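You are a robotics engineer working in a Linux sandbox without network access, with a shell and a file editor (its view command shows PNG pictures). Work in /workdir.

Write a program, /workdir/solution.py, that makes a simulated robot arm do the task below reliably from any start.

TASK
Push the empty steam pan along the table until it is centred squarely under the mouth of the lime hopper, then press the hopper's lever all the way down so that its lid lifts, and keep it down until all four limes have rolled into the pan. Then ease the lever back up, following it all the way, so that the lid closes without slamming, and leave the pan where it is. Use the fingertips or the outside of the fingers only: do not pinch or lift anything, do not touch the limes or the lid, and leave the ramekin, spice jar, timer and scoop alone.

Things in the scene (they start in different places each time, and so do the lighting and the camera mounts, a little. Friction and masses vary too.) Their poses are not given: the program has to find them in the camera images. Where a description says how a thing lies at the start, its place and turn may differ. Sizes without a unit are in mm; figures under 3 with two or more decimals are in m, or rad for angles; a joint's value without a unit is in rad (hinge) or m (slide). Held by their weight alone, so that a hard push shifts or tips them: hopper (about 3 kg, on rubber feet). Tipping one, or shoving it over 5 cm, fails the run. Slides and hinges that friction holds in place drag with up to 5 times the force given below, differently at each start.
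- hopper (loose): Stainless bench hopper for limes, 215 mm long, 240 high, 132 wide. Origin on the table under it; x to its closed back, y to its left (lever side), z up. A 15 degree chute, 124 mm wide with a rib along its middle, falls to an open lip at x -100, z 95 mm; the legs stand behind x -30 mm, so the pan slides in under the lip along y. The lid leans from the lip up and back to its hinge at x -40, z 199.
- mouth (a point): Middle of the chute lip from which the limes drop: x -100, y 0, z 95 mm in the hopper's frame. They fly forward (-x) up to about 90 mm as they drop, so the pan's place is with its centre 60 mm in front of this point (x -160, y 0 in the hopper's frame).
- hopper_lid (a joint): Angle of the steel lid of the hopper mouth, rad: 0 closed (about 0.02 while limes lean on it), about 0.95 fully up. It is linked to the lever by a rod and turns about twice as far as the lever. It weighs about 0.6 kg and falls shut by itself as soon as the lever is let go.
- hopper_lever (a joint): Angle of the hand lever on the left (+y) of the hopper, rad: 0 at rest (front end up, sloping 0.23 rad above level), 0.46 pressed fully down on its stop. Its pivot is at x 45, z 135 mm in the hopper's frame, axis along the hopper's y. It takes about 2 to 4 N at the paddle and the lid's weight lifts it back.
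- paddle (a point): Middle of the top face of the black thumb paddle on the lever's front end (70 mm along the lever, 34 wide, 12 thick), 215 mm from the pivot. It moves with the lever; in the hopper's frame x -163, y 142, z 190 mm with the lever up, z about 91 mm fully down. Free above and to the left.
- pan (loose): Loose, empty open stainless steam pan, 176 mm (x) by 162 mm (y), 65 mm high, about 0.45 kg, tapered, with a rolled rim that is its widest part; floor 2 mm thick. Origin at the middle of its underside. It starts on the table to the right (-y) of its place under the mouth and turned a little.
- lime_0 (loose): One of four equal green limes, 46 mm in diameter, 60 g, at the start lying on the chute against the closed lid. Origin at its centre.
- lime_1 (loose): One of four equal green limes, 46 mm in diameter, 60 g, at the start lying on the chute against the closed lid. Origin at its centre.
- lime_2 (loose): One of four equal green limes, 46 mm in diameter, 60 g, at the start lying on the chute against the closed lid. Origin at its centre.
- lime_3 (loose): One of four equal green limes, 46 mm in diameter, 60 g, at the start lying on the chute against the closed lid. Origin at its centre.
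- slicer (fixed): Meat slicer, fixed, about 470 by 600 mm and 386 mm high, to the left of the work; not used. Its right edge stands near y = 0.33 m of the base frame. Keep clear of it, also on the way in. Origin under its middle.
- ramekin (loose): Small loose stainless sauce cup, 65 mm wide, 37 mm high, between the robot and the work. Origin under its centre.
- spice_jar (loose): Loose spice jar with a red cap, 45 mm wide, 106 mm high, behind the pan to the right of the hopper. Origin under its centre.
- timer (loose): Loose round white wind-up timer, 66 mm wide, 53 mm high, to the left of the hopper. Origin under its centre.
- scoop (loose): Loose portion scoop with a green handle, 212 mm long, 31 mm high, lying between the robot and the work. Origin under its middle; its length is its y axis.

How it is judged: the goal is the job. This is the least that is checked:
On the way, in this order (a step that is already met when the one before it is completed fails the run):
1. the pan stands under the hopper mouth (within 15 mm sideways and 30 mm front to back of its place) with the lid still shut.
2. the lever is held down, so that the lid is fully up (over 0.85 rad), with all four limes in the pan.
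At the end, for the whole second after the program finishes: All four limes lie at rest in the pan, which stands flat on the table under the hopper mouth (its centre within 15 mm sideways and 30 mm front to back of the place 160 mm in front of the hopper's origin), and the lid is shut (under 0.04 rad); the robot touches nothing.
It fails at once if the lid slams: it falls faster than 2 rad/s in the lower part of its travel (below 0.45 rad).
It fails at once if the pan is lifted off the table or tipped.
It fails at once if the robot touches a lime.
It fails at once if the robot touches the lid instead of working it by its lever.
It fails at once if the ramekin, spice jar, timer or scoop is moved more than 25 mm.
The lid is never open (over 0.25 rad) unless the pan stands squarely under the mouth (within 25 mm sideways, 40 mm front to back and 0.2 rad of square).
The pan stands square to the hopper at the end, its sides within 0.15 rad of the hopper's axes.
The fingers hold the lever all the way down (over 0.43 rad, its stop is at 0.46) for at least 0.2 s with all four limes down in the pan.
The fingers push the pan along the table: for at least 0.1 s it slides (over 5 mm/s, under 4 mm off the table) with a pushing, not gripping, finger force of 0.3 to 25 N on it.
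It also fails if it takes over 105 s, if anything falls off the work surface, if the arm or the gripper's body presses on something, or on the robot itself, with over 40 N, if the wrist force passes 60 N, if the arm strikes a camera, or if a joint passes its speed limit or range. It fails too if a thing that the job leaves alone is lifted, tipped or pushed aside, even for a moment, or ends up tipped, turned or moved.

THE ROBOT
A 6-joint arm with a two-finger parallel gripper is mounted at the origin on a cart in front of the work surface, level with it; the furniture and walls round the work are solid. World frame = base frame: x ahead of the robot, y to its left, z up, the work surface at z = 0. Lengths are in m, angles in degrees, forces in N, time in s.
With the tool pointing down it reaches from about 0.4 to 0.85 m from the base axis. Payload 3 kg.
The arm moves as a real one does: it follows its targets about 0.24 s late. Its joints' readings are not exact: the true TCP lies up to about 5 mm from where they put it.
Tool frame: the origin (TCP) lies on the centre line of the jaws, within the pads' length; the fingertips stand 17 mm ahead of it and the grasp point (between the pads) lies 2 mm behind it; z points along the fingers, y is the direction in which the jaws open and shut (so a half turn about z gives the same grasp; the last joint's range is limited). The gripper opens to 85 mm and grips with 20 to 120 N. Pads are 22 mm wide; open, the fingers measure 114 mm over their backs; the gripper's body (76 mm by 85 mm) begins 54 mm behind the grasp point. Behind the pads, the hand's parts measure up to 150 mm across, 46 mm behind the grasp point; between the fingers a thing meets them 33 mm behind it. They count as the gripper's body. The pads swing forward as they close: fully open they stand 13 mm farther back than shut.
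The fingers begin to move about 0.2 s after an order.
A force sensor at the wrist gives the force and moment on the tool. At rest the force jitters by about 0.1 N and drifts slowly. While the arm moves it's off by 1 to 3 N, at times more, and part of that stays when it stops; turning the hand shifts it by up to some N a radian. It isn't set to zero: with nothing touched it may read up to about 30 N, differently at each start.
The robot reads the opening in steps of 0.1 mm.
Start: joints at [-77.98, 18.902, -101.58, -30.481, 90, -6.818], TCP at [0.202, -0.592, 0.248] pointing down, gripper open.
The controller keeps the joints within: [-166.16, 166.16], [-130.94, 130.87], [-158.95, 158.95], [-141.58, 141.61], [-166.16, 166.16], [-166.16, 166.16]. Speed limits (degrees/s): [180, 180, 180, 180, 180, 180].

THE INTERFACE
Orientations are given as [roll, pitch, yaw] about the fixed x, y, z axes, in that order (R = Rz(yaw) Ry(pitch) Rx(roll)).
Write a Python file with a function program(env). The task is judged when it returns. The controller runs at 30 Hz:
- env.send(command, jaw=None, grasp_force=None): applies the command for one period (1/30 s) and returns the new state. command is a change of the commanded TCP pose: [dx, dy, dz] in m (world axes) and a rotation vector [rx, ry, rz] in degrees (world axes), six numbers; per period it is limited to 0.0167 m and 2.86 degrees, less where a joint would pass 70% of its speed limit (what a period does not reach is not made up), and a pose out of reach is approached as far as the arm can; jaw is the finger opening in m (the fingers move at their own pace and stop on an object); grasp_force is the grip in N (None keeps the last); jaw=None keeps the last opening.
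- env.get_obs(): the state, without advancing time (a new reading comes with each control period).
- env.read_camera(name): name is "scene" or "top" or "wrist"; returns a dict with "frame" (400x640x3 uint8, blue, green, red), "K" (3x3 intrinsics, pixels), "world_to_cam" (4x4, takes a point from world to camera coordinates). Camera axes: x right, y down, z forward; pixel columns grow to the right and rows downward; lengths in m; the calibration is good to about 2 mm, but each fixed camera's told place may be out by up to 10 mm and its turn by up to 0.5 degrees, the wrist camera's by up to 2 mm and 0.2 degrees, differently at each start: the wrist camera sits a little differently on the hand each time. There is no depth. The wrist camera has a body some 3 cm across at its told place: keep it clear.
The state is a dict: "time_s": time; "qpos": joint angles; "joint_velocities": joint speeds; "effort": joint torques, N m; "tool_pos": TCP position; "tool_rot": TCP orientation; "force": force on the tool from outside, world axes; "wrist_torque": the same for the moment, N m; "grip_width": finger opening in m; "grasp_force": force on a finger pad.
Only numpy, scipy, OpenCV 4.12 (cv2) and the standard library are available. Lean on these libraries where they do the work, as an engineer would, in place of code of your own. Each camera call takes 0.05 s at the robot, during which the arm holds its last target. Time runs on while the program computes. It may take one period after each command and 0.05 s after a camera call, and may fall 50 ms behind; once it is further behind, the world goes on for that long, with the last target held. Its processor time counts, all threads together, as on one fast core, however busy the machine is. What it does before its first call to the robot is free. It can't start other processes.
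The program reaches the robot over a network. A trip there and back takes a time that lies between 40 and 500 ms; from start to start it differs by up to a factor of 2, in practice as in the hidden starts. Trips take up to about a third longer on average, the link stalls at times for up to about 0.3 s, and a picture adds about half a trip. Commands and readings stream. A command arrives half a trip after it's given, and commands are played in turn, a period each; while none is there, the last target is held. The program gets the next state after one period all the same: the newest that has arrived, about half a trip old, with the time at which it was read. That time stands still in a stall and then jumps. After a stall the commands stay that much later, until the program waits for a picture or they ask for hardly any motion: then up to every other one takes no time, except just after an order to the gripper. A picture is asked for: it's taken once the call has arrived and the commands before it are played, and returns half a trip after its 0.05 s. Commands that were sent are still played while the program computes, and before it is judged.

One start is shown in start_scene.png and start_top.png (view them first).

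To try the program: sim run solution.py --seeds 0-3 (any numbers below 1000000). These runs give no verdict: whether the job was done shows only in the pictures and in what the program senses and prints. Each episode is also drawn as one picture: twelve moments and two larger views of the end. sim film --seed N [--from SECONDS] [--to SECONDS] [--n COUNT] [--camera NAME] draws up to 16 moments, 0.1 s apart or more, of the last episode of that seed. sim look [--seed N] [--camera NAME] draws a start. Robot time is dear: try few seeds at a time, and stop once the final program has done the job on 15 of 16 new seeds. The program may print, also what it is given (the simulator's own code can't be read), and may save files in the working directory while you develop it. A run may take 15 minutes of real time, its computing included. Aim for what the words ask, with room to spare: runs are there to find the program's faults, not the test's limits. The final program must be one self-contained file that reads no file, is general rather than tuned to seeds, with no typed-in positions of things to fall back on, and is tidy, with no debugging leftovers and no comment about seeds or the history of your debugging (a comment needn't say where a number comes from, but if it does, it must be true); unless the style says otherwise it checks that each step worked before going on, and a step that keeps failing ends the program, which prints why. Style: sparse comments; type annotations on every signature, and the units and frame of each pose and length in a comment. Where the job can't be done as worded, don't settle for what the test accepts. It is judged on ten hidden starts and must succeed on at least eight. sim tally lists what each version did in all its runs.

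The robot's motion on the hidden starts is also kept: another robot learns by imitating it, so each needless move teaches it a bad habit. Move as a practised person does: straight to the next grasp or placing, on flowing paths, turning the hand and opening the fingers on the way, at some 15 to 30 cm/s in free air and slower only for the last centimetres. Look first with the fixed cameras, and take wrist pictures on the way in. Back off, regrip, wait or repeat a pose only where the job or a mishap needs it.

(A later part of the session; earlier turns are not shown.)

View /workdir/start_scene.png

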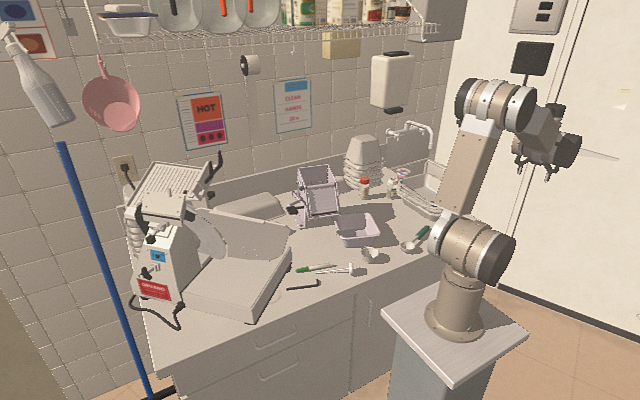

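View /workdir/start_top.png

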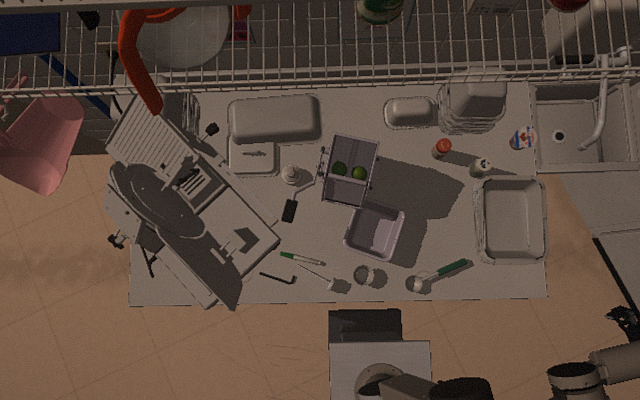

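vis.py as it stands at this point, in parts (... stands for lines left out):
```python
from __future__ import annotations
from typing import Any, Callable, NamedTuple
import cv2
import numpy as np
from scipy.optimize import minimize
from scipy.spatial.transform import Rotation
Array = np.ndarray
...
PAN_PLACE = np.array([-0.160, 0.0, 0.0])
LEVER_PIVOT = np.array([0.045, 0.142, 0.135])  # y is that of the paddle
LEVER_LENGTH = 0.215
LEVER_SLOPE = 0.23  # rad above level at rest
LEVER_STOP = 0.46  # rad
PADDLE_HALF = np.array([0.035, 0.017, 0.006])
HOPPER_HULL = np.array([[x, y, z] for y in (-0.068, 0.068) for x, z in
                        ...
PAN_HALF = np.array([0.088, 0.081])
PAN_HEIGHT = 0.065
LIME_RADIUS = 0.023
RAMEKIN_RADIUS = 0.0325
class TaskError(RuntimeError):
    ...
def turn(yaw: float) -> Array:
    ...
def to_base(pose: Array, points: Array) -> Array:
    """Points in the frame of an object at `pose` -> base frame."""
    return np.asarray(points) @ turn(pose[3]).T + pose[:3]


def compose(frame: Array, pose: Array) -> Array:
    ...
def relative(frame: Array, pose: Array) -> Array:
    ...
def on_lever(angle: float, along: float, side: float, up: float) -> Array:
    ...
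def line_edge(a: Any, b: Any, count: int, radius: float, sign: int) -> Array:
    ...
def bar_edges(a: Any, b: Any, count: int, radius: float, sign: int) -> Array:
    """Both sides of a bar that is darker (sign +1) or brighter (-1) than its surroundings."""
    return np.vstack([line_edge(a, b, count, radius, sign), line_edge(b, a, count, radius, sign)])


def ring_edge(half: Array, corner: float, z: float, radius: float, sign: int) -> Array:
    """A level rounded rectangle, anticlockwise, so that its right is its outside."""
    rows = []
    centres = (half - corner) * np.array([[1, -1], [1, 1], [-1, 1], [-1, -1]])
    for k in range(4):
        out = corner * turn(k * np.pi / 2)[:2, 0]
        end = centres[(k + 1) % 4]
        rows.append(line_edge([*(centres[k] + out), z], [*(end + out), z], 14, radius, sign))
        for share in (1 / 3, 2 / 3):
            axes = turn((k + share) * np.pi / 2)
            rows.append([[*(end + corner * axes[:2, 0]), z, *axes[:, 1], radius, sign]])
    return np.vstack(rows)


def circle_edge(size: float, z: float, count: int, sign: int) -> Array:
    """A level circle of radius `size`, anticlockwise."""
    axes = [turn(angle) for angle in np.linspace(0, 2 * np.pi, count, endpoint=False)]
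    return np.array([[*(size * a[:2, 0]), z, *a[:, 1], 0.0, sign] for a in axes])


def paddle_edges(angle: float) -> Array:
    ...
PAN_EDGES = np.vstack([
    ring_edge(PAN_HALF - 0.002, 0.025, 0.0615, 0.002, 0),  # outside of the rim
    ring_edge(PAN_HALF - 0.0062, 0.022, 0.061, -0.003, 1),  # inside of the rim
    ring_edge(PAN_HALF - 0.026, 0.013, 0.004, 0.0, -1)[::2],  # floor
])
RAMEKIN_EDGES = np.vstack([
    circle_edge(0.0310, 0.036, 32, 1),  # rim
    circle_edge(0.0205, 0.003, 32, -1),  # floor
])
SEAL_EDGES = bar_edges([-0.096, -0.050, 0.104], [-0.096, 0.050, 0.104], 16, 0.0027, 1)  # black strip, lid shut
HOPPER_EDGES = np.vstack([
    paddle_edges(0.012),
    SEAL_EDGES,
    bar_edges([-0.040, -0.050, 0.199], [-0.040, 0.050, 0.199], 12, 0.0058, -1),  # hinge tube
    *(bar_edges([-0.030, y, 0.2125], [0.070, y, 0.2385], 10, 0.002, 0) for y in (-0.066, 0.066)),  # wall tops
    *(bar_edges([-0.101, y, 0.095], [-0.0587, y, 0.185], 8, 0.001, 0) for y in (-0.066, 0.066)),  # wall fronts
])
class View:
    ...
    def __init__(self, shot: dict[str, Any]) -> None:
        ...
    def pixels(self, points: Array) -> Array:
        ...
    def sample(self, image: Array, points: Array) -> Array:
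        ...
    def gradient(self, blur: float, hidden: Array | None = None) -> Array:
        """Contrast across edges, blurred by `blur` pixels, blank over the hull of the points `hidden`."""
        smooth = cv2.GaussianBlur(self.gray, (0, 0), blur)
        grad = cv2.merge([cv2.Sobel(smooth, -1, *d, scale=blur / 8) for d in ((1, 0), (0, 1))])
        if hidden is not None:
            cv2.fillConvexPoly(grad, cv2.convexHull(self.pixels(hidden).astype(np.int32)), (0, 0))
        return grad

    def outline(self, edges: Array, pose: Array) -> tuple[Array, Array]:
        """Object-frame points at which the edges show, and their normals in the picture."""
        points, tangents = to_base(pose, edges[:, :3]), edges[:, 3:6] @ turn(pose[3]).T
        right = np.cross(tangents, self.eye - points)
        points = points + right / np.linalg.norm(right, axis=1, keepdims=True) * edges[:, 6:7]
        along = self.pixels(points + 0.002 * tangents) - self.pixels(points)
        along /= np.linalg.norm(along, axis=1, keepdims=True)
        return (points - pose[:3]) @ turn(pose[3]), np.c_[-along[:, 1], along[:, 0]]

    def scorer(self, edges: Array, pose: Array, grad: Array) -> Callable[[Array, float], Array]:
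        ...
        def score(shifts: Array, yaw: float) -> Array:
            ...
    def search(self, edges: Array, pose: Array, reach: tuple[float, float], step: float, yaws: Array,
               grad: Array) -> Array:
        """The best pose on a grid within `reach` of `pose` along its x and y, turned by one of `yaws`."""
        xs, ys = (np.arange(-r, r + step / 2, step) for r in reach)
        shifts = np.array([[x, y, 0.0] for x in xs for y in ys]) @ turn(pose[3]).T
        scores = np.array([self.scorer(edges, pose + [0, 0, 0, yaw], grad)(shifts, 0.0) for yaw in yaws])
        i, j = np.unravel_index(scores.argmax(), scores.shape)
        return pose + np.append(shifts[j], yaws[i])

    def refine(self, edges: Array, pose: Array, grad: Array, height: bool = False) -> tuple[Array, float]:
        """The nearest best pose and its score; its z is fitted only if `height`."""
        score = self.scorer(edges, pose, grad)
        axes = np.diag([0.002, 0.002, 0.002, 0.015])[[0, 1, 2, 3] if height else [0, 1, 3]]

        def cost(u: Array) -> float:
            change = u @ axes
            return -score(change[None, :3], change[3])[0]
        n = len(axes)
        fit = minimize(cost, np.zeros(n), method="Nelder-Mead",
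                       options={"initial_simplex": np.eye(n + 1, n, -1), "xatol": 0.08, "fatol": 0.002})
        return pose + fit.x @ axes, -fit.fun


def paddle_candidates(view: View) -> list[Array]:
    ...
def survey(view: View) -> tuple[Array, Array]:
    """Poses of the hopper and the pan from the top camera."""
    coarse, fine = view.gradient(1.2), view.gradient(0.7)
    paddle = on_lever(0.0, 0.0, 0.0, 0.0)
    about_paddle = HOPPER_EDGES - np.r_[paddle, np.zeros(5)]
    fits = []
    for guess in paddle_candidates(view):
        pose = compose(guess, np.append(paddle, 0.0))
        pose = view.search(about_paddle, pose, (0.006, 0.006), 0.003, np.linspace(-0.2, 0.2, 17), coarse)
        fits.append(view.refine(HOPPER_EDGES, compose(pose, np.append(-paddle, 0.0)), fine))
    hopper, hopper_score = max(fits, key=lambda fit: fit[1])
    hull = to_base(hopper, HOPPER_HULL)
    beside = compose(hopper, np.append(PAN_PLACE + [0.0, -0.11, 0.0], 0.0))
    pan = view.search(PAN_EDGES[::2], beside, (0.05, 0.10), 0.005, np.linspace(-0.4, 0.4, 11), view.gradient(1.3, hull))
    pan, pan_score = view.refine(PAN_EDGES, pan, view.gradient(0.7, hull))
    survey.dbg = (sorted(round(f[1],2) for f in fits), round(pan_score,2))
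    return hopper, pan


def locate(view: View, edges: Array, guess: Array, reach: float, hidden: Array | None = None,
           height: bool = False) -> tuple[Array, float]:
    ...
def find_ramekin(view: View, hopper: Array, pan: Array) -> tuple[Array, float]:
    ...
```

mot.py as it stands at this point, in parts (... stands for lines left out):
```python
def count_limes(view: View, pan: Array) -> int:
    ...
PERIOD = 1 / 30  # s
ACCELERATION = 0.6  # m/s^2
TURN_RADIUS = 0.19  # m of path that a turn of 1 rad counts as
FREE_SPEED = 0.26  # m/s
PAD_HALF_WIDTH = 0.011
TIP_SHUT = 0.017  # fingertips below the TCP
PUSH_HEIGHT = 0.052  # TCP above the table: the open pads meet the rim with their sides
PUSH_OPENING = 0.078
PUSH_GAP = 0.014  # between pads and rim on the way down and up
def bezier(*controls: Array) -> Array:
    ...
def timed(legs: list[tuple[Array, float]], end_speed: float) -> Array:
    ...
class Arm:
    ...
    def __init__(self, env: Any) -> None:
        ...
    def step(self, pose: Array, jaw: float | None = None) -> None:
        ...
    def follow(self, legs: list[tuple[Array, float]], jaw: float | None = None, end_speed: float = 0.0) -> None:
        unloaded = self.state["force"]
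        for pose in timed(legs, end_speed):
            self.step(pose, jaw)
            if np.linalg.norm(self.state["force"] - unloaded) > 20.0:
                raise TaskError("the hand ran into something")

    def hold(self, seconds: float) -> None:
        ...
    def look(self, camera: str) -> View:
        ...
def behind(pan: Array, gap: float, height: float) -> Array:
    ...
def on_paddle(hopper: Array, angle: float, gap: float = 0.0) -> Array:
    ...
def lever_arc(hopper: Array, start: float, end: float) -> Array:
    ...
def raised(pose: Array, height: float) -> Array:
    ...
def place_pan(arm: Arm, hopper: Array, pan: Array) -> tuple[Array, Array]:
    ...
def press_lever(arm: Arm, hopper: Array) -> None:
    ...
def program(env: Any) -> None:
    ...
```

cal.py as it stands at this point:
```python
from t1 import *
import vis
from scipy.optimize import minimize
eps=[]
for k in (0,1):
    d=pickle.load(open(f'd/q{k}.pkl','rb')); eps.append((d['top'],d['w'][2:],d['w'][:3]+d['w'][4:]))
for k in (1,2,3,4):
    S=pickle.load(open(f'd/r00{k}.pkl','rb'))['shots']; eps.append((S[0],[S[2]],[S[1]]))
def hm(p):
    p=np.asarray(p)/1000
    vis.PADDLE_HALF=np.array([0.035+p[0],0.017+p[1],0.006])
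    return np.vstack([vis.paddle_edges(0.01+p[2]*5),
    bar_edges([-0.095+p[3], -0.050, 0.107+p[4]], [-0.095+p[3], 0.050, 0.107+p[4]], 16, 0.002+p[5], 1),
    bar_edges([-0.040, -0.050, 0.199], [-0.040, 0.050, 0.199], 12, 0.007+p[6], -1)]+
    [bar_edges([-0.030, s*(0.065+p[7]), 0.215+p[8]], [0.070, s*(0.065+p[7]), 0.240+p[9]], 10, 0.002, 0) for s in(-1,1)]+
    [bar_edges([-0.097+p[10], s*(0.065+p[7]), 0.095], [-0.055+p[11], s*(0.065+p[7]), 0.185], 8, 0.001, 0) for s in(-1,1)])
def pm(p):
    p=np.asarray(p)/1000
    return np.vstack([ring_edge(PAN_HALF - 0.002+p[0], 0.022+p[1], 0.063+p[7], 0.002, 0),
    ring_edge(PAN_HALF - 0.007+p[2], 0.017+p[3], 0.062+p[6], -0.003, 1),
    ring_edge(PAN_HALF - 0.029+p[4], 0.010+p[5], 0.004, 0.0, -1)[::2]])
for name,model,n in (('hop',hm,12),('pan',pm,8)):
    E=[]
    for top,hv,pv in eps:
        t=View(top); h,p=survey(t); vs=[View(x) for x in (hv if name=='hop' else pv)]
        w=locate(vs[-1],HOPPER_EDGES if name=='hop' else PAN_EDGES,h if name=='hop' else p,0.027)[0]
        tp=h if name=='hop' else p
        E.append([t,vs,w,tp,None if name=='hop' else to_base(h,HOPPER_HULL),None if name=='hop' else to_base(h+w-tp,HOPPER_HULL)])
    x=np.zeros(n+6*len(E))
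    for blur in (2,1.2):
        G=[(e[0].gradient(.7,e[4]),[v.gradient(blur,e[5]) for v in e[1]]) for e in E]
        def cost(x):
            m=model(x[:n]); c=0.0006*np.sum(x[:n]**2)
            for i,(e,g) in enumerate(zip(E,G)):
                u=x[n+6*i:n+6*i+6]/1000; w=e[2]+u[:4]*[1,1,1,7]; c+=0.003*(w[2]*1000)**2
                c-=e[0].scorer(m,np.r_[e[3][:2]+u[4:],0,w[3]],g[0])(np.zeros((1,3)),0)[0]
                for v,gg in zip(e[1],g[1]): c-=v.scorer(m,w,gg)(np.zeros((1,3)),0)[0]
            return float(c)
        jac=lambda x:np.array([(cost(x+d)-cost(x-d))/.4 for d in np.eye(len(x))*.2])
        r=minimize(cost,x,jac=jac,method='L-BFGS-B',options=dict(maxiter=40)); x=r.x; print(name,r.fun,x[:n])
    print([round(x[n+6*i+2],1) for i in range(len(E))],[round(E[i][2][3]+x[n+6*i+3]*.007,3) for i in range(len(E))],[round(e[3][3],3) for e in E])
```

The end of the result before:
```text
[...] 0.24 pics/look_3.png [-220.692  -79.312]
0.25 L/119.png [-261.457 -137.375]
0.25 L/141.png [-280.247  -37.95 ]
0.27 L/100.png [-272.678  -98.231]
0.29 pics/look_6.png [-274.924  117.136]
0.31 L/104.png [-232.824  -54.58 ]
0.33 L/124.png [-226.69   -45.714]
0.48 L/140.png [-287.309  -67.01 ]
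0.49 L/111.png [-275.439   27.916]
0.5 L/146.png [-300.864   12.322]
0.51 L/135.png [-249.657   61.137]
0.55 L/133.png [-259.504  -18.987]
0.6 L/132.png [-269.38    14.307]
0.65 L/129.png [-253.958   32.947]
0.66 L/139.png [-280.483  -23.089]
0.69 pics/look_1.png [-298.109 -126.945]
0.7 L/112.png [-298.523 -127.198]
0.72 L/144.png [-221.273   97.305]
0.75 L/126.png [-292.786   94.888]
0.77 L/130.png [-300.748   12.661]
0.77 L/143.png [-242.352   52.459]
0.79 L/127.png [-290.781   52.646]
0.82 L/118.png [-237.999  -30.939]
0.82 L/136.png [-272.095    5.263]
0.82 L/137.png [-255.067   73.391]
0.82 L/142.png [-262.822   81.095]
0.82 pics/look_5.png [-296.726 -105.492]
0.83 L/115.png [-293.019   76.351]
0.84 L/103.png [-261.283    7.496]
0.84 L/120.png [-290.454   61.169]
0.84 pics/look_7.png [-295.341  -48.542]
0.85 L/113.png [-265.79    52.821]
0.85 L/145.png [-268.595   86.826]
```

```bash
cd /workdir; cat > solution.py <<'E'
"""Push the steam pan under the lime hopper, empty the hopper with its lever and ease the lid shut.

Lengths are in m and angles in rad. An object's pose is [x, y, z, yaw] and the hand's, which always
points down, is [x, y, z, yaw] of the TCP; both are in the base frame unless a comment says otherwise.
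"""
from __future__ import annotations

from operator import itemgetter
from typing import Any, Callable

import cv2
import numpy as np
from scipy.optimize import least_squares, minimize
from scipy.spatial.transform import Rotation

Array = np.ndarray
Leg = tuple[Array, float]  # hand poses (base frame) and the top speed along them in m/s

# Hopper frame, m and rad.
PAN_PLACE = np.array([-0.160, 0.0, 0.0, 0.0])
LEGS_FRONT = -0.030
LEVER_PIVOT = np.array([0.045, 0.142, 0.135])  # y is that of the paddle
LEVER_LENGTH = 0.215
LEVER_SLOPE = 0.23  # above level, at rest
LEVER_STOP = 0.46
HOPPER_HULL = np.array([[x, y, z] for y in (-0.068, 0.068) for x, z in
                        ((-0.103, 0.085), (-0.045, 0.215), (0.080, 0.240), (0.105, 0.120))])

# Sizes in m, along each thing's own axes.
PADDLE_HALF = np.array([0.035, 0.017, 0.006])
PAN_HALF = np.array([0.088, 0.081])
PAN_WAIST = PAN_HALF - 0.014  # at the height of the ramekin's rim
PAN_CORNER = 0.018  # radius, at that height
PAN_GYRATION = 0.07  # radius at which the table's friction acts
LIME_RADIUS = 0.023
RAMEKIN_RADIUS = 0.0325

# Hand, m in the tool frame.
PAD_HALF_WIDTH = 0.011
TIP_REACH = 0.013  # where the shut fingertips bear, ahead of the TCP
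PUSH_OPENING = 0.074

# Motion.
PERIOD = 1 / 30  # s
ACCELERATION = 0.6  # m/s^2
FREE_SPEED = 0.26  # m/s
CREEP_SPEED = 0.005  # m/s
TURN_RADIUS = 0.19  # m of path that 1 rad of turning counts as
LOOK_HEIGHT = 0.19  # m, TCP above the table
PUSH_HEIGHT = 0.050  # m, TCP above the table: the sides of both pads meet the rim
PUSH_GAP = 0.011  # m between pads and rim on the way down and up
COLLISION_FORCE = 20.0  # N


class TaskError(RuntimeError):
    """A step of the job could not be done."""


# ---------------------------------------------------------------- geometry

def turn(yaw: float) -> Array:
    c, s = np.cos(yaw), np.sin(yaw)
    return np.array([[c, -s, 0.0], [s, c, 0.0], [0.0, 0.0, 1.0]])


def to_base(pose: Array, points: Array) -> Array:
    """Points in the frame of an object at `pose` -> base frame."""
    return points @ turn(pose[3]).T + pose[:3]


def compose(frame: Array, pose: Any) -> Array:
    """A pose in the frame of an object at `frame` -> base frame."""
    return np.append(to_base(frame, np.asarray(pose[:3])), frame[3] + pose[3])


def relative(frame: Array, pose: Array) -> Array:
    """A pose in the base frame -> frame of an object at `frame`."""
    return np.append((pose[:3] - frame[:3]) @ turn(frame[3]), pose[3] - frame[3])


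def raised(pose: Array, height: float) -> Array:
    return pose + [0.0, 0.0, height, 0.0]


def bezier(*controls: Array) -> Array:
    share = np.linspace(0, 1, 60)[:, None]
    points = np.array(controls, float)[:, None] + np.zeros_like(share)
    while len(points) > 1:
        points = points[:-1] * (1 - share) + points[1:] * share
    return points[0]


def on_lever(angle: float, along: float, side: float, up: float) -> Array:
    """Hopper-frame place of a point given from the paddle's centre, with the lever at `angle`."""
    c, s = np.cos(LEVER_SLOPE - angle), np.sin(LEVER_SLOPE - angle)
    reach = LEVER_LENGTH + along
    return LEVER_PIVOT + [-reach * c + up * s, side, reach * s + up * c]


# ---------------------------------------------------------------- edge models
# One row per sample, in m in the object's frame: point (3), tangent (3), radius, sign.
# The edge shows `radius` to the right of the point, looking along the tangent from above.
# Sign is +1 if its right side is the brighter, -1 if the darker, 0 if that depends on the light.

def line_edge(a: Any, b: Any, count: int, radius: float, sign: int) -> Array:
    tangent = np.subtract(b, a) / np.linalg.norm(np.subtract(b, a))
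    return np.hstack([np.linspace(a, b, count), np.tile([*tangent, radius, sign], (count, 1))])


def bar_edges(a: Any, b: Any, count: int, radius: float, sign: int) -> Array:
    """Both sides of a bar that is darker (sign +1) or brighter (-1) than its surroundings."""
    return np.vstack([line_edge(a, b, count, radius, sign), line_edge(b, a, count, radius, sign)])


def ring_edge(half: Array, corner: float, z: float, radius: float, sign: int) -> Array:
    """A level rounded rectangle, anticlockwise, so that its right is its outside."""
    rows = []
    centres = (half - corner) * np.array([[1, -1], [1, 1], [-1, 1], [-1, -1]])
    for k in range(4):
        out = corner * turn(k * np.pi / 2)[:2, 0]
        end = centres[(k + 1) % 4]
        rows.append(line_edge([*(centres[k] + out), z], [*(end + out), z], 14, radius, sign))
        for share in (1 / 3, 2 / 3):
            axes = turn((k + share) * np.pi / 2)
            rows.append([[*(end + corner * axes[:2, 0]), z, *axes[:, 1], radius, sign]])
    return np.vstack(rows)


def circle_edge(size: float, z: float, sign: int) -> Array:
    """A level circle of radius `size`, anticlockwise."""
    frames = [turn(angle) for angle in np.linspace(0, 2 * np.pi, 32, endpoint=False)]
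    return np.array([[*(size * axes[:2, 0]), z, *axes[:, 1], 0.0, sign] for axes in frames])


def paddle_edges(angle: float) -> Array:
    length, width, r = PADDLE_HALF
    a, w = length - r, width - r
    sides = [((a, -w), (-a, -w), 16), ((-a, -w), (-a, w), 6), ((-a, w), (a, w), 16), ((a, w), (a, -w), 8)]
    return np.vstack([line_edge(on_lever(angle, *p, 0.0), on_lever(angle, *q, 0.0), count, r, 1)
                      for p, q, count in sides])


PAN_EDGES = np.vstack([
    ring_edge(PAN_HALF - 0.002, 0.025, 0.0615, 0.002, 0),  # outside of the rim
    ring_edge(PAN_HALF - 0.0062, 0.022, 0.061, -0.003, 1),  # inside of the rim
    ring_edge(PAN_HALF - 0.026, 0.013, 0.004, 0.0, -1)[::2],  # floor
])
RAMEKIN_EDGES = np.vstack([circle_edge(0.031, 0.036, 1), circle_edge(0.0205, 0.003, -1)])  # rim, floor
SEAL_EDGES = bar_edges([-0.096, -0.050, 0.104], [-0.096, 0.050, 0.104], 16, 0.0027, 1)  # on the shut lid
HOPPER_EDGES = np.vstack([
    paddle_edges(0.012),
    SEAL_EDGES,
    bar_edges([-0.040, -0.050, 0.199], [-0.040, 0.050, 0.199], 12, 0.0058, -1),  # hinge tube
    *(bar_edges([-0.030, y, 0.2125], [0.070, y, 0.2385], 10, 0.002, 0) for y in (-0.066, 0.066)),  # wall tops
    *(bar_edges([-0.101, y, 0.095], [-0.0587, y, 0.185], 8, 0.001, 0) for y in (-0.066, 0.066)),  # wall fronts
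])


# ---------------------------------------------------------------- vision

class View:
    """One calibrated picture. Points are in m in the base frame."""

    def __init__(self, shot: dict[str, Any]) -> None:
        self.frame = shot["frame"]
        self.matrix = shot["K"] @ shot["world_to_cam"][:3]
        self.eye = np.linalg.inv(shot["world_to_cam"])[:3, 3]
        gray = cv2.cvtColor(self.frame, cv2.COLOR_BGR2GRAY).astype(np.float32)
        self.gray = gray / np.median(gray[::8, ::8])

    def pixels(self, points: Array) -> Array:
        p = points @ self.matrix[:, :3].T + self.matrix[:, 3]
        return (p[..., :2] / p[..., 2:]).astype(np.float32)

    def sample(self, image: Array, points: Array) -> Array:
        """Values of `image` at a 2-D array of points; 0 outside it."""
        return cv2.remap(image, self.pixels(points), None, cv2.INTER_LINEAR)

    def gradient(self, blur: float, hidden: Array | None = None) -> Array:
        """Contrast across edges, blurred by `blur` pixels, blank over the hull of the points `hidden`."""
        smooth = cv2.GaussianBlur(self.gray, (0, 0), blur)
        grad = cv2.merge([cv2.Sobel(smooth, -1, *order, scale=blur / 8) for order in ((1, 0), (0, 1))])
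        if hidden is not None:
            cv2.fillConvexPoly(grad, cv2.convexHull(self.pixels(hidden).astype(np.int32)), (0, 0))
        return grad

    def outline(self, edges: Array, pose: Array) -> tuple[Array, Array]:
        """Object-frame points at which the edges show, and their normals in the picture."""
        points, tangents = to_base(pose, edges[:, :3]), edges[:, 3:6] @ turn(pose[3]).T
        right = np.cross(tangents, self.eye - points)
        points = points + right / np.linalg.norm(right, axis=1, keepdims=True) * edges[:, 6:7]
        along = self.pixels(points + 0.002 * tangents) - self.pixels(points)
        along /= np.linalg.norm(along, axis=1, keepdims=True)
        return (points - pose[:3]) @ turn(pose[3]), np.c_[-along[:, 1], along[:, 0]]

    def scorer(self, edges: Array, pose: Array, grad: Array) -> Callable[[Array, float], Array]:
        """A function that rates, up to 1, base-frame shifts and a turn of an object from `pose`."""
        points, normals = self.outline(edges, pose)
        sign = edges[:, 7]

        def score(shifts: Array, yaw: float) -> Array:
            placed = to_base(pose + [0.0, 0.0, 0.0, yaw], points)
            contrast = (self.sample(grad, placed + shifts[:, None]) * normals).sum(axis=2)
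            contrast = np.where(sign == 0, 0.6 * np.abs(contrast), sign * contrast)
            return (contrast / (np.abs(contrast) + 0.04)).mean(axis=1)
        return score

    def search(self, edges: Array, pose: Array, reach: tuple[float, float], step: float, yaws: Any,
               grad: Array) -> Array:
        """The best pose on a grid within `reach` of `pose` along its x and y, turned by one of `yaws`."""
        xs, ys = (np.arange(-r, r + step / 2, step) for r in reach)
        shifts = np.array([[x, y, 0.0] for x in xs for y in ys]) @ turn(pose[3]).T
        scores = np.array([self.scorer(edges, pose + [0.0, 0.0, 0.0, yaw], grad)(shifts, 0.0) for yaw in yaws])
        i, j = np.unravel_index(scores.argmax(), scores.shape)
        return pose + np.append(shifts[j], yaws[i])

    def refine(self, edges: Array, pose: Array, grad: Array, height: bool = False) -> tuple[Array, float]:
        """The nearest best pose and its score; z is fitted only if `height`."""
        score = self.scorer(edges, pose, grad)
        axes = np.diag([0.002, 0.002, 0.002, 0.015])[[0, 1, 2, 3] if height else [0, 1, 3]]

        def cost(amounts: Array) -> float:
            change = amounts @ axes
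            return -score(change[None, :3], change[3])[0]
        n = len(axes)
        fit = minimize(cost, np.zeros(n), method="Nelder-Mead",
                       options={"initial_simplex": np.eye(n + 1, n, -1), "xatol": 0.08, "fatol": 0.002})
        return pose + fit.x @ axes, -fit.fun

    def locate(self, edges: Array, guess: Array, reach: float, hidden: Array | None = None,
               height: bool = False) -> tuple[Array, float]:
        """Pose and score, seen from close by, of an object that is within `reach` of `guess`."""
        coarse = self.gradient(2.2, hidden)
        pose = self.search(edges[::2], guess, (reach, reach), 0.003, (-0.04, 0.0, 0.04), coarse)
        pose, _ = self.refine(edges, pose, coarse, height)
        return self.refine(edges, pose, self.gradient(1.0, hidden), height)


def paddle_candidates(view: View) -> list[Array]:
    """Poses of the three most paddle-like dark patches within the arm's reach."""
    cell = 0.004
    x, y = np.meshgrid(np.arange(0.35, 0.85, cell), np.arange(-0.5, 0.5, cell), indexing="ij")
    grid = np.dstack([x, y, np.full_like(x, on_lever(0.0, 0.0, 0.0, 0.0)[2])])
    plan = np.log(view.sample(view.gray, grid) + 0.1)
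    u, v = np.mgrid[-13:14, -13:14] * cell
    yaws = np.linspace(-0.8, 0.8, 13)
    responses = []
    for yaw in yaws:
        outside = np.maximum(np.abs(u * np.cos(yaw) + v * np.sin(yaw)) - PADDLE_HALF[0],
                             np.abs(v * np.cos(yaw) - u * np.sin(yaw)) - PADDLE_HALF[1])
        inner, ring = outside < 0, (outside > 0) & (outside < 0.012)
        responses.append(cv2.filter2D(plan, -1, ring / ring.sum() - inner / inner.sum()))
    best, which = np.max(responses, axis=0), np.argmax(responses, axis=0)
    is_peak = best == cv2.dilate(best, np.ones((15, 15)))
    peaks = np.argwhere(is_peak)[np.argsort(-best[is_peak])[:3]]
    return [np.append(grid[i, j], yaws[which[i, j]]) for i, j in peaks]


def survey(view: View) -> tuple[Array, Array, Array | None] | None:
    """From the top camera: hopper, pan, and the ramekin (hopper frame) if it is near the pan's way."""
    coarse, fine = view.gradient(1.2), view.gradient(0.7)
    paddle = on_lever(0.0, 0.0, 0.0, 0.0)
    about_paddle = HOPPER_EDGES - np.append(paddle, np.zeros(5))
    fits = []
    for guess in paddle_candidates(view):
        pose = view.search(about_paddle, guess, (0.006, 0.006), 0.003, np.linspace(-0.2, 0.2, 17), coarse)
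        fits.append(view.refine(HOPPER_EDGES, compose(pose, np.append(-paddle, 0.0)), fine))
    hopper, hopper_score = max(fits, key=itemgetter(1))

    hull = to_base(hopper, HOPPER_HULL)
    pan = view.search(PAN_EDGES[::2], compose(hopper, PAN_PLACE - [0.0, 0.12, 0.0, 0.0]), (0.05, 0.10), 0.005,
                      np.linspace(-0.4, 0.4, 11), view.gradient(1.3, hull))
    pan, pan_score = view.refine(PAN_EDGES, pan, view.gradient(0.7, hull))
    if hopper_score < 0.45 or pan_score < 0.3:
        return None

    around_pan = view.gradient(0.7, to_base(pan, PAN_EDGES[:, :3]))
    ramekin = view.search(RAMEKIN_EDGES, compose(hopper, PAN_PLACE - [0.09, 0.02, 0.0, 0.0]), (0.045, 0.135),
                          0.003, (0.0,), around_pan)
    ramekin, ramekin_score = view.refine(RAMEKIN_EDGES, ramekin, around_pan)
    return hopper, pan, relative(hopper, ramekin) if ramekin_score > 0.38 else None


def sight_pan(view: View, hopper: Array, guess: Array) -> Array | None:
    pan, score = view.locate(PAN_EDGES, guess, 0.030, to_base(hopper, HOPPER_HULL), height=True)
    return pan if score > 0.2 and abs(pan[2]) < 0.012 else None


def sight_station(view: View, guess: Array, pan_guess: Array) -> tuple[Array, Array] | None:
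    """Hopper and pan from above the paddle; `pan_guess` is in the hopper's frame."""
    hopper, hopper_score = view.locate(HOPPER_EDGES, guess, 0.012, height=True)
    pan, pan_score = view.locate(PAN_EDGES, compose(hopper, pan_guess), 0.030, to_base(hopper, HOPPER_HULL))
    return (hopper, pan) if hopper_score > 0.25 and pan_score > 0.15 and abs(hopper[2]) < 0.012 else None


def lid_is_shut(view: View, guess: Array) -> bool:
    hopper, _ = view.locate(HOPPER_EDGES, guess, 0.003, height=True)
    return view.scorer(SEAL_EDGES, hopper, view.gradient(1.0))(np.zeros((1, 3)), 0.0)[0] > 0.35


def count_limes(view: View, pan: Array) -> int:
    """How many balls on the pan's floor it takes to explain the green in the picture."""
    green = cv2.inRange(cv2.cvtColor(view.frame, cv2.COLOR_BGR2HSV), (28, 110, 12), (80, 255, 255))
    x, y = np.mgrid[-50:51, -50:51] * 0.002  # pan frame
    grid = to_base(pan, np.dstack([x, y, np.full_like(x, LIME_RADIUS + 0.002)]))
    plan = view.sample(green, grid).astype(np.float32) / 255

    def off_ray(centre: Array) -> Array:
        ray = centre - view.eye
        return np.linalg.norm(np.cross(grid - centre, ray), axis=2) / np.linalg.norm(ray)
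    ball = off_ray(grid[50, 50])[30:71, 30:71] < LIME_RADIUS
    on_floor = (np.abs(x) < 0.052) & (np.abs(y) < 0.046)
    count = 0
    while True:
        cover = cv2.filter2D(plan, -1, ball / ball.sum()) * on_floor
        if cover.max() < 0.35:
            return count
        plan[off_ray(grid.reshape(-1, 3)[cover.argmax()]) < 1.1 * LIME_RADIUS] = 0
        count += 1


# ---------------------------------------------------------------- motion

def timed(legs: list[Leg], end_speed: float) -> Array:
    """One hand pose per period along consecutive legs, from rest to `end_speed` m/s."""
    path = np.vstack([legs[0][0][:1]] + [points[1:] for points, _ in legs])
    speed = np.concatenate([[0.0]] + [np.full(len(points) - 1, top) for points, top in legs])
    speed[-1] = end_speed
    steps = np.diff(path, axis=0)
    length = np.maximum(np.linalg.norm(steps[:, :3], axis=1), TURN_RADIUS * np.abs(steps[:, 3])) + 1e-9
    for i in range(len(length)):
        speed[i + 1] = min(speed[i + 1], np.sqrt(speed[i] ** 2 + 2 * ACCELERATION * length[i]))
    for i in reversed(range(len(length))):
        speed[i] = min(speed[i], np.sqrt(speed[i + 1] ** 2 + 2 * ACCELERATION * length[i]))
    times = np.append(0.0, np.cumsum(2 * length / (speed[:-1] + speed[1:])))
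    ticks = np.linspace(0, times[-1], int(np.ceil(times[-1] / PERIOD)) + 1)[1:]
    return np.column_stack([np.interp(ticks, times, column) for column in path.T])


class Arm:
    """The robot; `pose` is the hand pose last commanded."""

    def __init__(self, env: Any) -> None:
        self.env = env
        self.state = env.get_obs()
        self.rotation = Rotation.from_euler("xyz", self.state["tool_rot"], degrees=True)
        self.pose = np.append(self.state["tool_pos"], np.radians(self.state["tool_rot"][2]))

    def step(self, pose: Array, jaw: float | None = None) -> None:
        rotation = Rotation.from_euler("xyz", [np.pi, 0.0, pose[3]])
        spin = (rotation * self.rotation.inv()).as_rotvec(degrees=True)
        self.state = self.env.send(np.append(pose[:3] - self.pose[:3], spin), jaw=jaw, grasp_force=20.0)
        self.pose, self.rotation = pose.copy(), rotation

    def follow(self, legs: list[Leg], jaw: float | None = None, end_speed: float = 0.0) -> None:
        first_force = self.state["force"]
        for pose in timed(legs, end_speed):
            self.step(pose, jaw)
            if np.linalg.norm(self.state["force"] - first_force) > COLLISION_FORCE:
                for back in np.linspace(pose, np.append(self.state["tool_pos"], pose[3]), 9)[1:]:
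                    self.step(back)
                raise TaskError("the hand ran into something")

    def hold(self, seconds: float) -> None:
        for _ in range(round(seconds / PERIOD)):
            self.step(self.pose)

    def look(self, camera: str) -> View:
        return View(self.env.read_camera(camera))

    def see(self, camera: str, what: str, find: Callable[..., Any], *hints: Array) -> Any:
        """The result of `find` on a picture, taking up to three."""
        for _ in range(3):
            found = find(self.look(camera), *hints)
            if found is not None:
                return found
        raise TaskError(f"the {camera} camera cannot make out {what}")


def behind(pan: Array, gap: float, height: float, slide: float = 0.0) -> Array:
    """Hand pose with the pads `gap` off the pan's right rim, `slide` along it, and the camera over the pan."""
    return compose(pan, [slide, -PAN_HALF[1] - PAD_HALF_WIDTH - gap, height, np.pi / 2])


def on_paddle(hopper: Array, angle: float) -> Array:
    """Hand pose with the shut fingertips on the middle of the paddle and the lever at `angle`."""
    tip_edge = PAD_HALF_WIDTH * abs(np.tan(LEVER_SLOPE - angle))
    top = np.append(on_lever(angle, 0.0, 0.0, PADDLE_HALF[2]), 0.0)
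    return compose(hopper, raised(top, TIP_REACH + tip_edge))


def rim_slide(goal: Array) -> float:
    """Where along the rim to push (pan frame x), so that the hand stays in front of the hopper."""
    return min(0.0, PAN_PLACE[0] - goal[0]) / 2


def plan_route(start: Array, ramekin: Array | None) -> Array:
    """Pan poses, hopper frame like the arguments, that two fingers can push it through to its place."""
    if start[1] > -0.04:  # too near to steer: push it straight and square
        return bezier([start[0], start[1] - 0.012, 0.0, 0.0], [start[0], 0.0, 0.0, 0.0])

    def route(knots: Array) -> Array:
        return bezier(start, *([x, start[1] * left, 0.0, yaw]
                               for x, yaw, left in zip(knots[:3], knots[3:], (2 / 3, 1 / 3, 0.0))))

    def residuals(knots: Array) -> Array:
        poses = route(knots)
        x, y, _, yaw = poses.T
        slip = np.gradient(x, y) + yaw
        # Where the line of force crosses the pushed rim: it has to stay between the fingers.
        thrust = PAN_GYRATION ** 2 * np.gradient(yaw, y) - PAN_HALF[1] * slip - rim_slide(poses[-1])
        back = x + PAN_HALF[0] + PAN_HALF[1] * np.abs(yaw)
        terms = [[(x[-1] - PAN_PLACE[0]) / 0.002, yaw[-1] / 0.005], thrust / 0.05, slip / 0.6,
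                 np.maximum(np.abs(thrust) - 0.028, 0) / 0.0005, np.maximum(np.abs(slip) - 0.35, 0) / 0.005,
                 np.maximum(back - LEGS_FRONT + 0.008, 0) / 0.0003]
        if ramekin is not None:
            dx, dy = ramekin[0] - x, ramekin[1] - y
            local = np.abs([dx * np.cos(yaw) + dy * np.sin(yaw), dy * np.cos(yaw) - dx * np.sin(yaw)]).T
            gap = np.linalg.norm(np.maximum(local - PAN_WAIST + PAN_CORNER, 0), axis=1) - PAN_CORNER - RAMEKIN_RADIUS
            terms.append(np.maximum(0.007 - gap, 0) / 0.0007)
        return np.concatenate(terms)

    middle = np.repeat([PAN_PLACE[0], 0.0], 3)
    freedom = np.array([0.08, 0.08, 0.023, 0.6, 0.6, 0.05])
    fit = least_squares(residuals, middle, bounds=(middle - freedom, middle + freedom), x_scale=freedom, ftol=1e-3)
    return route(fit.x)


def push_pan(arm: Arm, hopper: Array, route: Array) -> None:
    """Come down beside the pan, push it along `route` (hopper frame) and go on to above the paddle."""
    slide = rim_slide(route[-1])
    pans = [compose(hopper, pose) for pose in route]
    push = np.array([behind(pan, 0.0, PUSH_HEIGHT, slide) for pan in pans])
    down, clear = (behind(pan, PUSH_GAP, PUSH_HEIGHT, slide) for pan in (pans[0], pans[-1]))
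    arm.follow([(bezier(arm.pose, raised(down, 0.07), raised(down, 0.02)), 0.18),
                (bezier(raised(down, 0.02), down, down, push[0]), 0.05),
                (push, 0.09)])
    arm.hold(0.2)  # the arm is still finishing the push
    over = compose(on_paddle(hopper, 0.0), [-0.015, 0.0, 0.04, 0.0])
    arm.follow([(bezier(arm.pose, clear, clear, raised(clear, 0.03)), 0.10),
                (bezier(raised(clear, 0.03), raised(clear, 0.16), raised(0.3 * clear + 0.7 * over, 0.09), over),
                 FREE_SPEED)], jaw=0.0)


def place_pan(arm: Arm, hopper: Array, pan: Array, ramekin: Array | None) -> tuple[Array, Array]:
    """Get the pan under the mouth. Returns hopper and pan as seen from above the paddle."""
    for attempt in range(3):
        route = plan_route(relative(hopper, pan), ramekin)
        above = behind(compose(hopper, route[0]), PUSH_GAP, LOOK_HEIGHT, rim_slide(route[-1]))
        arm.follow([(bezier(arm.pose, raised(above, 0.07), above), FREE_SPEED)], jaw=PUSH_OPENING)
        if attempt == 0:
            # The top camera's mounting error shifts hopper and pan alike.
            seen = arm.see("wrist", "the pan", sight_pan, hopper, pan)
            hopper = hopper + np.append(seen[:3] - pan[:3], 0.0)
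        push_pan(arm, hopper, route)

        hopper, pan = arm.see("wrist", "the hopper and the pan", sight_station, hopper, route[-1])
        back, left, _, skew = relative(hopper, pan) - PAN_PLACE
        if abs(back) < 0.028 and abs(left) < 0.011 and abs(skew) < 0.11:
            return hopper, pan
        if abs(back) >= 0.028 or left >= 0.011:
            break  # another push from the right cannot mend that
    raise TaskError(f"the pan is off its place by {back * 1000:.0f} mm front to back, "
                    f"{left * 1000:.0f} mm sideways and {skew:.2f} rad")


def press_lever(arm: Arm, hopper: Array) -> None:
    """Press the paddle down and feel for the stop gently, since some 10 N on it rock the hopper."""
    touch = on_paddle(hopper, 0.0)
    arc = np.array([on_paddle(hopper, angle) for angle in np.linspace(0.0, LEVER_STOP - 0.015, 40)])
    arm.follow([(bezier(arm.pose, raised(touch, 0.02), raised(touch, 0.008)), 0.12),
                (bezier(raised(touch, 0.008), touch), 0.06),
                (arc, 0.08)], end_speed=CREEP_SPEED)
    bottom = on_paddle(hopper, LEVER_STOP)[2]
    loads = []  # N, upward on the hand
    while arm.pose[2] > bottom - 0.012:
        arm.step(raised(arm.pose, -CREEP_SPEED * PERIOD))
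        loads.append(arm.state["force"][2])
        height = arm.state["tool_pos"][2]
        if len(loads) > 6 and height < bottom + 0.008 and loads[-1] > np.median(loads[-16:-5]) + 2.0:
            arm.step(raised(arm.pose, height - 0.0005 - arm.pose[2]))
            return
    raise TaskError("the lever's stop cannot be felt")


def await_limes(arm: Arm, pan: Array) -> bool:
    """Keep the lever down until all four limes are in the pan, for some 4 s at most."""
    for _ in range(9):
        count = count_limes(arm.look("wrist"), pan)
        arm.hold(0.3)
        if count >= 4:
            return True
    return False


def release_lever(arm: Arm, hopper: Array) -> None:
    """Rise with the paddle, slowly enough for the lid to close softly, and lift off it."""
    arc = [on_paddle(hopper, angle) for angle in np.linspace(LEVER_STOP, -0.02, 40)]
    arc = np.array([arm.pose] + [pose for pose in arc if pose[2] > arm.pose[2] + 0.002])
    arm.follow([(arc, 0.07), (bezier(arc[-1], raised(arc[-1], 0.04)), 0.15)])


def empty_hopper(arm: Arm, hopper: Array, pan: Array) -> None:
    for _ in range(2):
        try:
            press_lever(arm, hopper)
            all_down = await_limes(arm, pan)
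        finally:
            release_lever(arm, hopper)
        if all_down:
            return
    raise TaskError("fewer than four limes can be seen in the pan")


def program(env: Any) -> None:
    arm = Arm(env)
    try:
        hopper, pan, ramekin = arm.see("top", "the hopper and the pan", survey)
        hopper, pan = place_pan(arm, hopper, pan, ramekin)
        empty_hopper(arm, hopper, pan)
        if not any(lid_is_shut(arm.look("wrist"), hopper) for _ in range(3)):
            raise TaskError("the lid has not shut")
    except TaskError as error:
        print(f"Stopped: {error}.")
    else:
        print("Done: four limes in the pan, lid shut.")
E
cat > t7.py <<'E'
from solution import *
import pickle,time,glob
np.set_printoptions(precision=3,suppress=True)
for k,zc in ((1,107.4),(2,107.6),(3,106.0),(4,106.5)):
    S=pickle.load(open(f'd/r00{k}.pkl','rb'))['shots']
    h,p,r=survey(View(S[0])); s=sight_pan(View(S[1]),h,p); h[:3]+=s[:3]-p[:3]
    h2,p2=sight_station(View(S[2]),h,PAN_PLACE); print(s[2],(h2-h)*1000,(relative(h2,p2)-PAN_PLACE)*1000,'stop err',zc-on_paddle(h2,LEVER_STOP)[2]*1000,[count_limes(View(x),p2) for x in S[2:]],[lid_is_shut(View(x),h2) for x in S[2:]])
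ref=pickle.load(open('d/q0.pkl','rb'))['top']
for n in (118,143,129,133,103,135,137,144,113,119,126,108):
    h,p,r=survey(View(dict(ref,frame=cv2.imread(f'L/{n}.png')))); t=time.process_time(); R=plan_route(relative(h,p),r); t=time.process_time()-t
    x,y,_,yaw=R.T; slip=np.gradient(x,y)+yaw; th=.07**2*np.gradient(yaw,y)-.081*slip-rim_slide(R[-1])
    gap=[9]
    if r is not None: gap=[np.linalg.norm(np.maximum(abs(relative(q,r)[:2])-PAN_WAIST+PAN_CORNER,0))-PAN_CORNER-RAMEKIN_RADIUS for q in R]
    print(n,((x-PAN_PLACE[0])*1000)[[0,15,30,45,59]].round(),yaw[[0,15,30,45,59]],'gap %.1f thrust %.0f slip %.2f t %.3f'%(min(gap)*1000,abs(th).max()*1000,abs(slip).max(),t))
E
python3 t7.py
```

```text
-0.00025526335146746227 [ 3.048  1.683  1.8   -6.888] [-0.265 -4.03   0.    14.743] stop err -1.547134504382754 [0, 4, 4] [np.True_, np.False_, np.False_]
0.0007156010994609368 [ 1.012 -5.386  0.403 -9.354] [-1.7    0.189  0.    19.433] stop err -0.9212029428329487 [0, 4, 4] [np.True_, np.False_, np.False_]
2.9374937554120474e-05 [-1.809 -1.479  1.367  3.397] [  2.076  -0.563   0.    -10.78 ] stop err -2.7986190645216453 [0, 4, 4, 4] [np.True_, np.False_, np.False_, np.True_]
-0.0005517779879720506 [ -2.231  -4.167   1.572 -21.656] [ 0.731 -1.776  0.    19.053] stop err -1.9227941114946532 [0, 4, 4] [np.True_, np.False_, np.False_]
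118 [ 1. 12. 24. 31. 23.] [0.137 0.039 0.032 0.048 0.022] gap -7.7 thrust 36 slip 0.40 t 0.031
143 [ 4. 15. 23. 26. 23.] [-0.136 -0.144 -0.09  -0.038 -0.048] gap 1.3 thrust 29 slip 0.35 t 0.034
129 [ 3.  6. 12. 17. 18.] [-0.056 -0.096 -0.09  -0.054 -0.004] gap 6.1 thrust 25 slip 0.15 t 0.027
133 [-2.  6. 15. 19. 13.] [0.11  0.049 0.033 0.027 0.001] gap 6.0 thrust 28 slip 0.34 t 0.033
103 [ 4.  4.  9. 13. 11.] [ 0.037 -0.035 -0.027  0.004 -0.001] gap 6.2 thrust 11 slip 0.12 t 0.024
135 [-10.  -7.   3.  15.  21.] [-0.006 -0.139 -0.167 -0.112 -0.005] gap 5.4 thrust 23 slip 0.17 t 0.034
137 [-5. -2.  3.  8. 12.] [-0.048 -0.081 -0.075 -0.043 -0.002] gap 5.7 thrust 8 slip 0.09 t 0.024
144 [ 3.  6. 13. 18. 18.] [-0.036 -0.08  -0.026  0.033  0.009] gap 3.3 thrust 14 slip 0.21 t 0.027
113 [-2.  1.  4.  6.  7.] [-0.111 -0.083 -0.056 -0.028 -0.002] gap 6.5 thrust 8 slip 0.06 t 0.044
119 [ 7. 12. 10.  5.  0.] [-0.135  0.005  0.074  0.07   0.   ] gap 9000.0 thrust 14 slip 0.12 t 0.027
126 [-10. -15. -12.  -6.  -0.] [ 0.136 -0.017 -0.091 -0.083 -0.   ] gap 38.6 thrust 16 slip 0.14 t 0.030
108 [ -6. -11. -10.  -5.  -0.] [ 0.135 -0.002 -0.069 -0.067 -0.   ] gap 9000.0 thrust 14 slip 0.12 t 0.031
```

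```bash
cd /workdir; python3 - <<'E'
s=open('solution.py').read()
s=s.replace("TIP_REACH = 0.013  # where the shut fingertips bear, ahead of the TCP","TIP_REACH = 0.011  # how far ahead of the TCP the shut fingertips bear on the paddle, as measured")
s=s.replace("""        return bezier(start, *([x, start[1] * left, 0.0, yaw]
                               for x, yaw, left in zip(knots[:3], knots[3:], (2 / 3, 1 / 3, 0.0))))
""","""        ys = np.linspace(start[1], knots[6], 4)[1:]
        return bezier(start, *np.column_stack([knots[:3], ys, np.zeros(3), knots[3:6]]))
""")
s=s.replace("""        slip = np.gradient(x, y) + yaw
""","""        drift, swing = np.gradient(x, y), np.gradient(yaw, y)
        slip = drift + yaw
""").replace("PAN_GYRATION ** 2 * np.gradient(yaw, y)","PAN_GYRATION ** 2 * swing")
s=s.replace("""[[(x[-1] - PAN_PLACE[0]) / 0.002, yaw[-1] / 0.005], thrust / 0.05, slip / 0.6,""","""[(poses[-1] - PAN_PLACE) / [0.002, 0.001, 1.0, 0.005], drift / 0.5, swing / 3.0, thrust / 0.1,""")
s=s.replace("""    middle = np.repeat([PAN_PLACE[0], 0.0], 3)
    freedom = np.array([0.08, 0.08, 0.023, 0.6, 0.6, 0.05])
""","""    # Knots: three x, three yaws and the final y. The end keeps inside the place's tolerance.
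    middle = np.append(np.full(3, PAN_PLACE[0]), np.zeros(4))
    freedom = np.array([0.08, 0.08, 0.023, 0.6, 0.6, 0.05, 0.004])
""")
open('solution.py','w').write(s)
h=open('hook.py').read()
h+='''
def _wrap(name,fmt):
    f=globals()[name]
    def g(*a):
        r=f(*a); print(name,fmt(r,*a)); return r
    globals()[name]=g
_wrap('plan_route',lambda r,s,k:(s,k,((r[-1]-PAN_PLACE)*1000).round()))
_wrap('sight_pan',lambda r,v,h,g:r is not None and ((r-g)*1000).round(1))
_wrap('sight_station',lambda r,v,h,g:r and (((r[0]-h)*1000).round(1),'PAN',((relative(*r)-PAN_PLACE)*1000).round(1)))
_wrap('press_lever',lambda r,a,h:('stop err',round(float(a.state['tool_pos'][2]-on_paddle(h,LEVER_STOP)[2])*1000,1),a.state['time_s']))
_wrap('count_limes',lambda r,*a:r)
'''
open('hook.py','w').write(h)
E
python3 t7.py; cat solution.py hook.py > dev.py; sim run dev.py --seeds 115,118,143,7
```

```text
-0.00025526335146746227 [ 3.048  1.683  1.8   -6.888] [-0.265 -4.03   0.    14.743] stop err 0.452865495617246 [0, 4, 4] [np.True_, np.False_, np.False_]
0.0007156010994609368 [ 1.012 -5.386  0.403 -9.354] [-1.7    0.189  0.    19.433] stop err 1.0787970571670513 [0, 4, 4] [np.True_, np.False_, np.False_]
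2.9374937554120474e-05 [-1.809 -1.479  1.367  3.397] [  2.076  -0.563   0.    -10.78 ] stop err -0.7986190645216453 [0, 4, 4, 4] [np.True_, np.False_, np.False_, np.True_]
-0.0005517779879720506 [ -2.231  -4.167   1.572 -21.656] [ 0.731 -1.776  0.    19.053] stop err 0.07720588850534682 [0, 4, 4] [np.True_, np.False_, np.False_]
118 [ 1. 12. 25. 31. 23.] [0.137 0.04  0.033 0.047 0.022] gap -7.8 thrust 36 slip 0.40 t 0.036
143 [ 4. 15. 23. 26. 23.] [-0.136 -0.116 -0.067 -0.032 -0.05 ] gap 1.6 thrust 29 slip 0.35 t 0.042
129 [ 3.  7. 14. 18. 18.] [-0.056 -0.044 -0.033 -0.021 -0.005] gap 6.1 thrust 22 slip 0.21 t 0.035
133 [-2.  7. 15. 18. 13.] [0.11  0.069 0.039 0.017 0.002] gap 5.9 thrust 28 slip 0.35 t 0.036
103 [ 4.  6. 10. 13. 11.] [ 0.037  0.027  0.017  0.007 -0.   ] gap 6.3 thrust 13 slip 0.13 t 0.030
135 [-10.  -2.   8.  17.  20.] [-0.006 -0.008 -0.01  -0.009 -0.005] gap 5.4 thrust 12 slip 0.28 t 0.042
137 [-5. -1.  4.  8. 11.] [-0.048 -0.037 -0.025 -0.013 -0.002] gap 5.7 thrust 2 slip 0.11 t 0.027
144 [3. 4. 6. 8. 8.] [-0.036 -0.025 -0.011  0.002  0.009] gap 3.9 thrust 5 slip 0.06 t 0.041
113 [-2.  0.  3.  6.  7.] [-0.111 -0.085 -0.058 -0.03  -0.005] gap 6.5 thrust 11 slip 0.07 t 0.033
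119 [7. 5. 4. 2. 0.] [-0.135 -0.1   -0.065 -0.03  -0.001] gap 9000.0 thrust 17 slip 0.16 t 0.025
126 [-10.  -8.  -5.  -3.  -1.] [0.136 0.101 0.065 0.031 0.001] gap 38.4 thrust 19 slip 0.18 t 0.039
108 [-6. -5. -4. -2. -0.] [0.135 0.1   0.065 0.03  0.001] gap 9000.0 thrust 17 slip 0.16 t 0.020
seed 115: ran (15.67 s, 0.11 s of it while the program computed)
  peaks (forces smoothed over 0.04 s; joint_speed as a share of its limit): {'wrist_N': 17.66, 'joint_speed': 0.56}
  printed:
    plan_route (array([-0.175, -0.159,  0.   , -0.009]), array([-0.291,  0.077,  0.   , -0.007]), array([-1.,  0.,  0., -0.]))
    sight_pan [  3.5   0.5  -1.8 -20.5]
    sight_station (array([ 1.8, -4.4,  1. , -0.1]), 'PAN', array([-0.7,  2.5,  0. ,  0.7]))
    press_lever ('stop err', 2.7, 11.6167)
    count_limes 4
    Done: four limes in the pan, lid shut.
    saved r005
seed 118: ran (30.24 s, 0.11 s of it while the program computed)
  peaks (forces smoothed over 0.04 s; joint_speed as a share of its limit): {'wrist_N': 10.71, 'joint_speed': 0.56}
  printed:
    plan_route (array([-0.16 , -0.163,  0.   ,  0.145]), array([-0.24 , -0.033,  0.   ,  0.002]), array([23.,  4.,  0., 19.]))
    sight_pan [  0.7  -4.3  -1.7 -13.6]
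    sight_station (array([ 2.6, -0.4,  1.8, -1.4]), 'PAN', array([21.7,  2. ,  0. , 18.9]))
    press_lever ('stop err', -0.8, 12.1583)
    count_limes 3
    count_limes 3
    count_limes 3
    count_limes 3
    count_limes 3
    count_limes 3
    count_limes 3
    count_limes 3
    count_limes 3
    press_lever ('stop err', -2.7, 22.1917)
    count_limes 3
    count_limes 3
    count_limes 3
    count_limes 3
    count_limes 3
    count_limes 3
    count_limes 3
    count_limes 3
    count_limes 3
    Stopped: fewer than four limes can be seen in the pan.
    saved r008
seed 143: ran (28.82 s, 0.07 s of it while the program computed)
  peaks (forces smoothed over 0.04 s; joint_speed as a share of its limit): {'wrist_N': 15.53, 'joint_speed': 0.57}
  printed:
    plan_route (array([-0.16 , -0.101,  0.   , -0.096]), array([-0.248,  0.051,  0.   ,  0.001]), array([ 23.,  -1.,   0., -15.]))
    sight_pan [  0.5  -5.2  -1.9 -19.3]
    sight_station (array([ -2.9,  -3.8,   0.4, -11.3]), 'PAN', array([24.1, -1.5,  0. , -4.8]))
    press_lever ('stop err', 1.0, 11.025)
    count_limes 3
    count_limes 3
    count_limes 3
    count_limes 3
    count_limes 3
    count_limes 3
    count_limes 3
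    count_limes 3
    count_limes 3
    press_lever ('stop err', 1.1, 20.5917)
    count_limes 3
    count_limes 3
    count_limes 3
    count_limes 3
    count_limes 3
    count_limes 3
    count_limes 3
    count_limes 3
    count_limes 3
    Stopped: fewer than four limes can be seen in the pan.
    saved r007
seed 7: ran (16.75 s, 0.1 s of it while the program computed)
  peaks (forces smoothed over 0.04 s; joint_speed as a share of its limit): {'wrist_N': 14.74, 'joint_speed': 0.54}
  printed:
    plan_route (array([-0.164, -0.099,  0.   ,  0.034]), None, array([-0.,  0.,  0.,  1.]))
    sight_pan [-7.3 -4.1 -0.2 63.5]
    sight_station (array([ 4.5, -0.2,  0.8, -4.4]), 'PAN', array([ 1.2, -4. ,  0. , 15.8]))
    press_lever ('stop err', -0.5, 12.2167)
    count_limes 4
    Done: four limes in the pan, lid shut.
    saved r006
seed 7 drawn, picture: /workdir/pics/film_13_7.png
seed 115 drawn, picture: /workdir/pics/film_13_115.png
seed 118 drawn, picture: /workdir/pics/film_13_118.png
seed 143 drawn, picture: /workdir/pics/film_13_143.png
4 run
```

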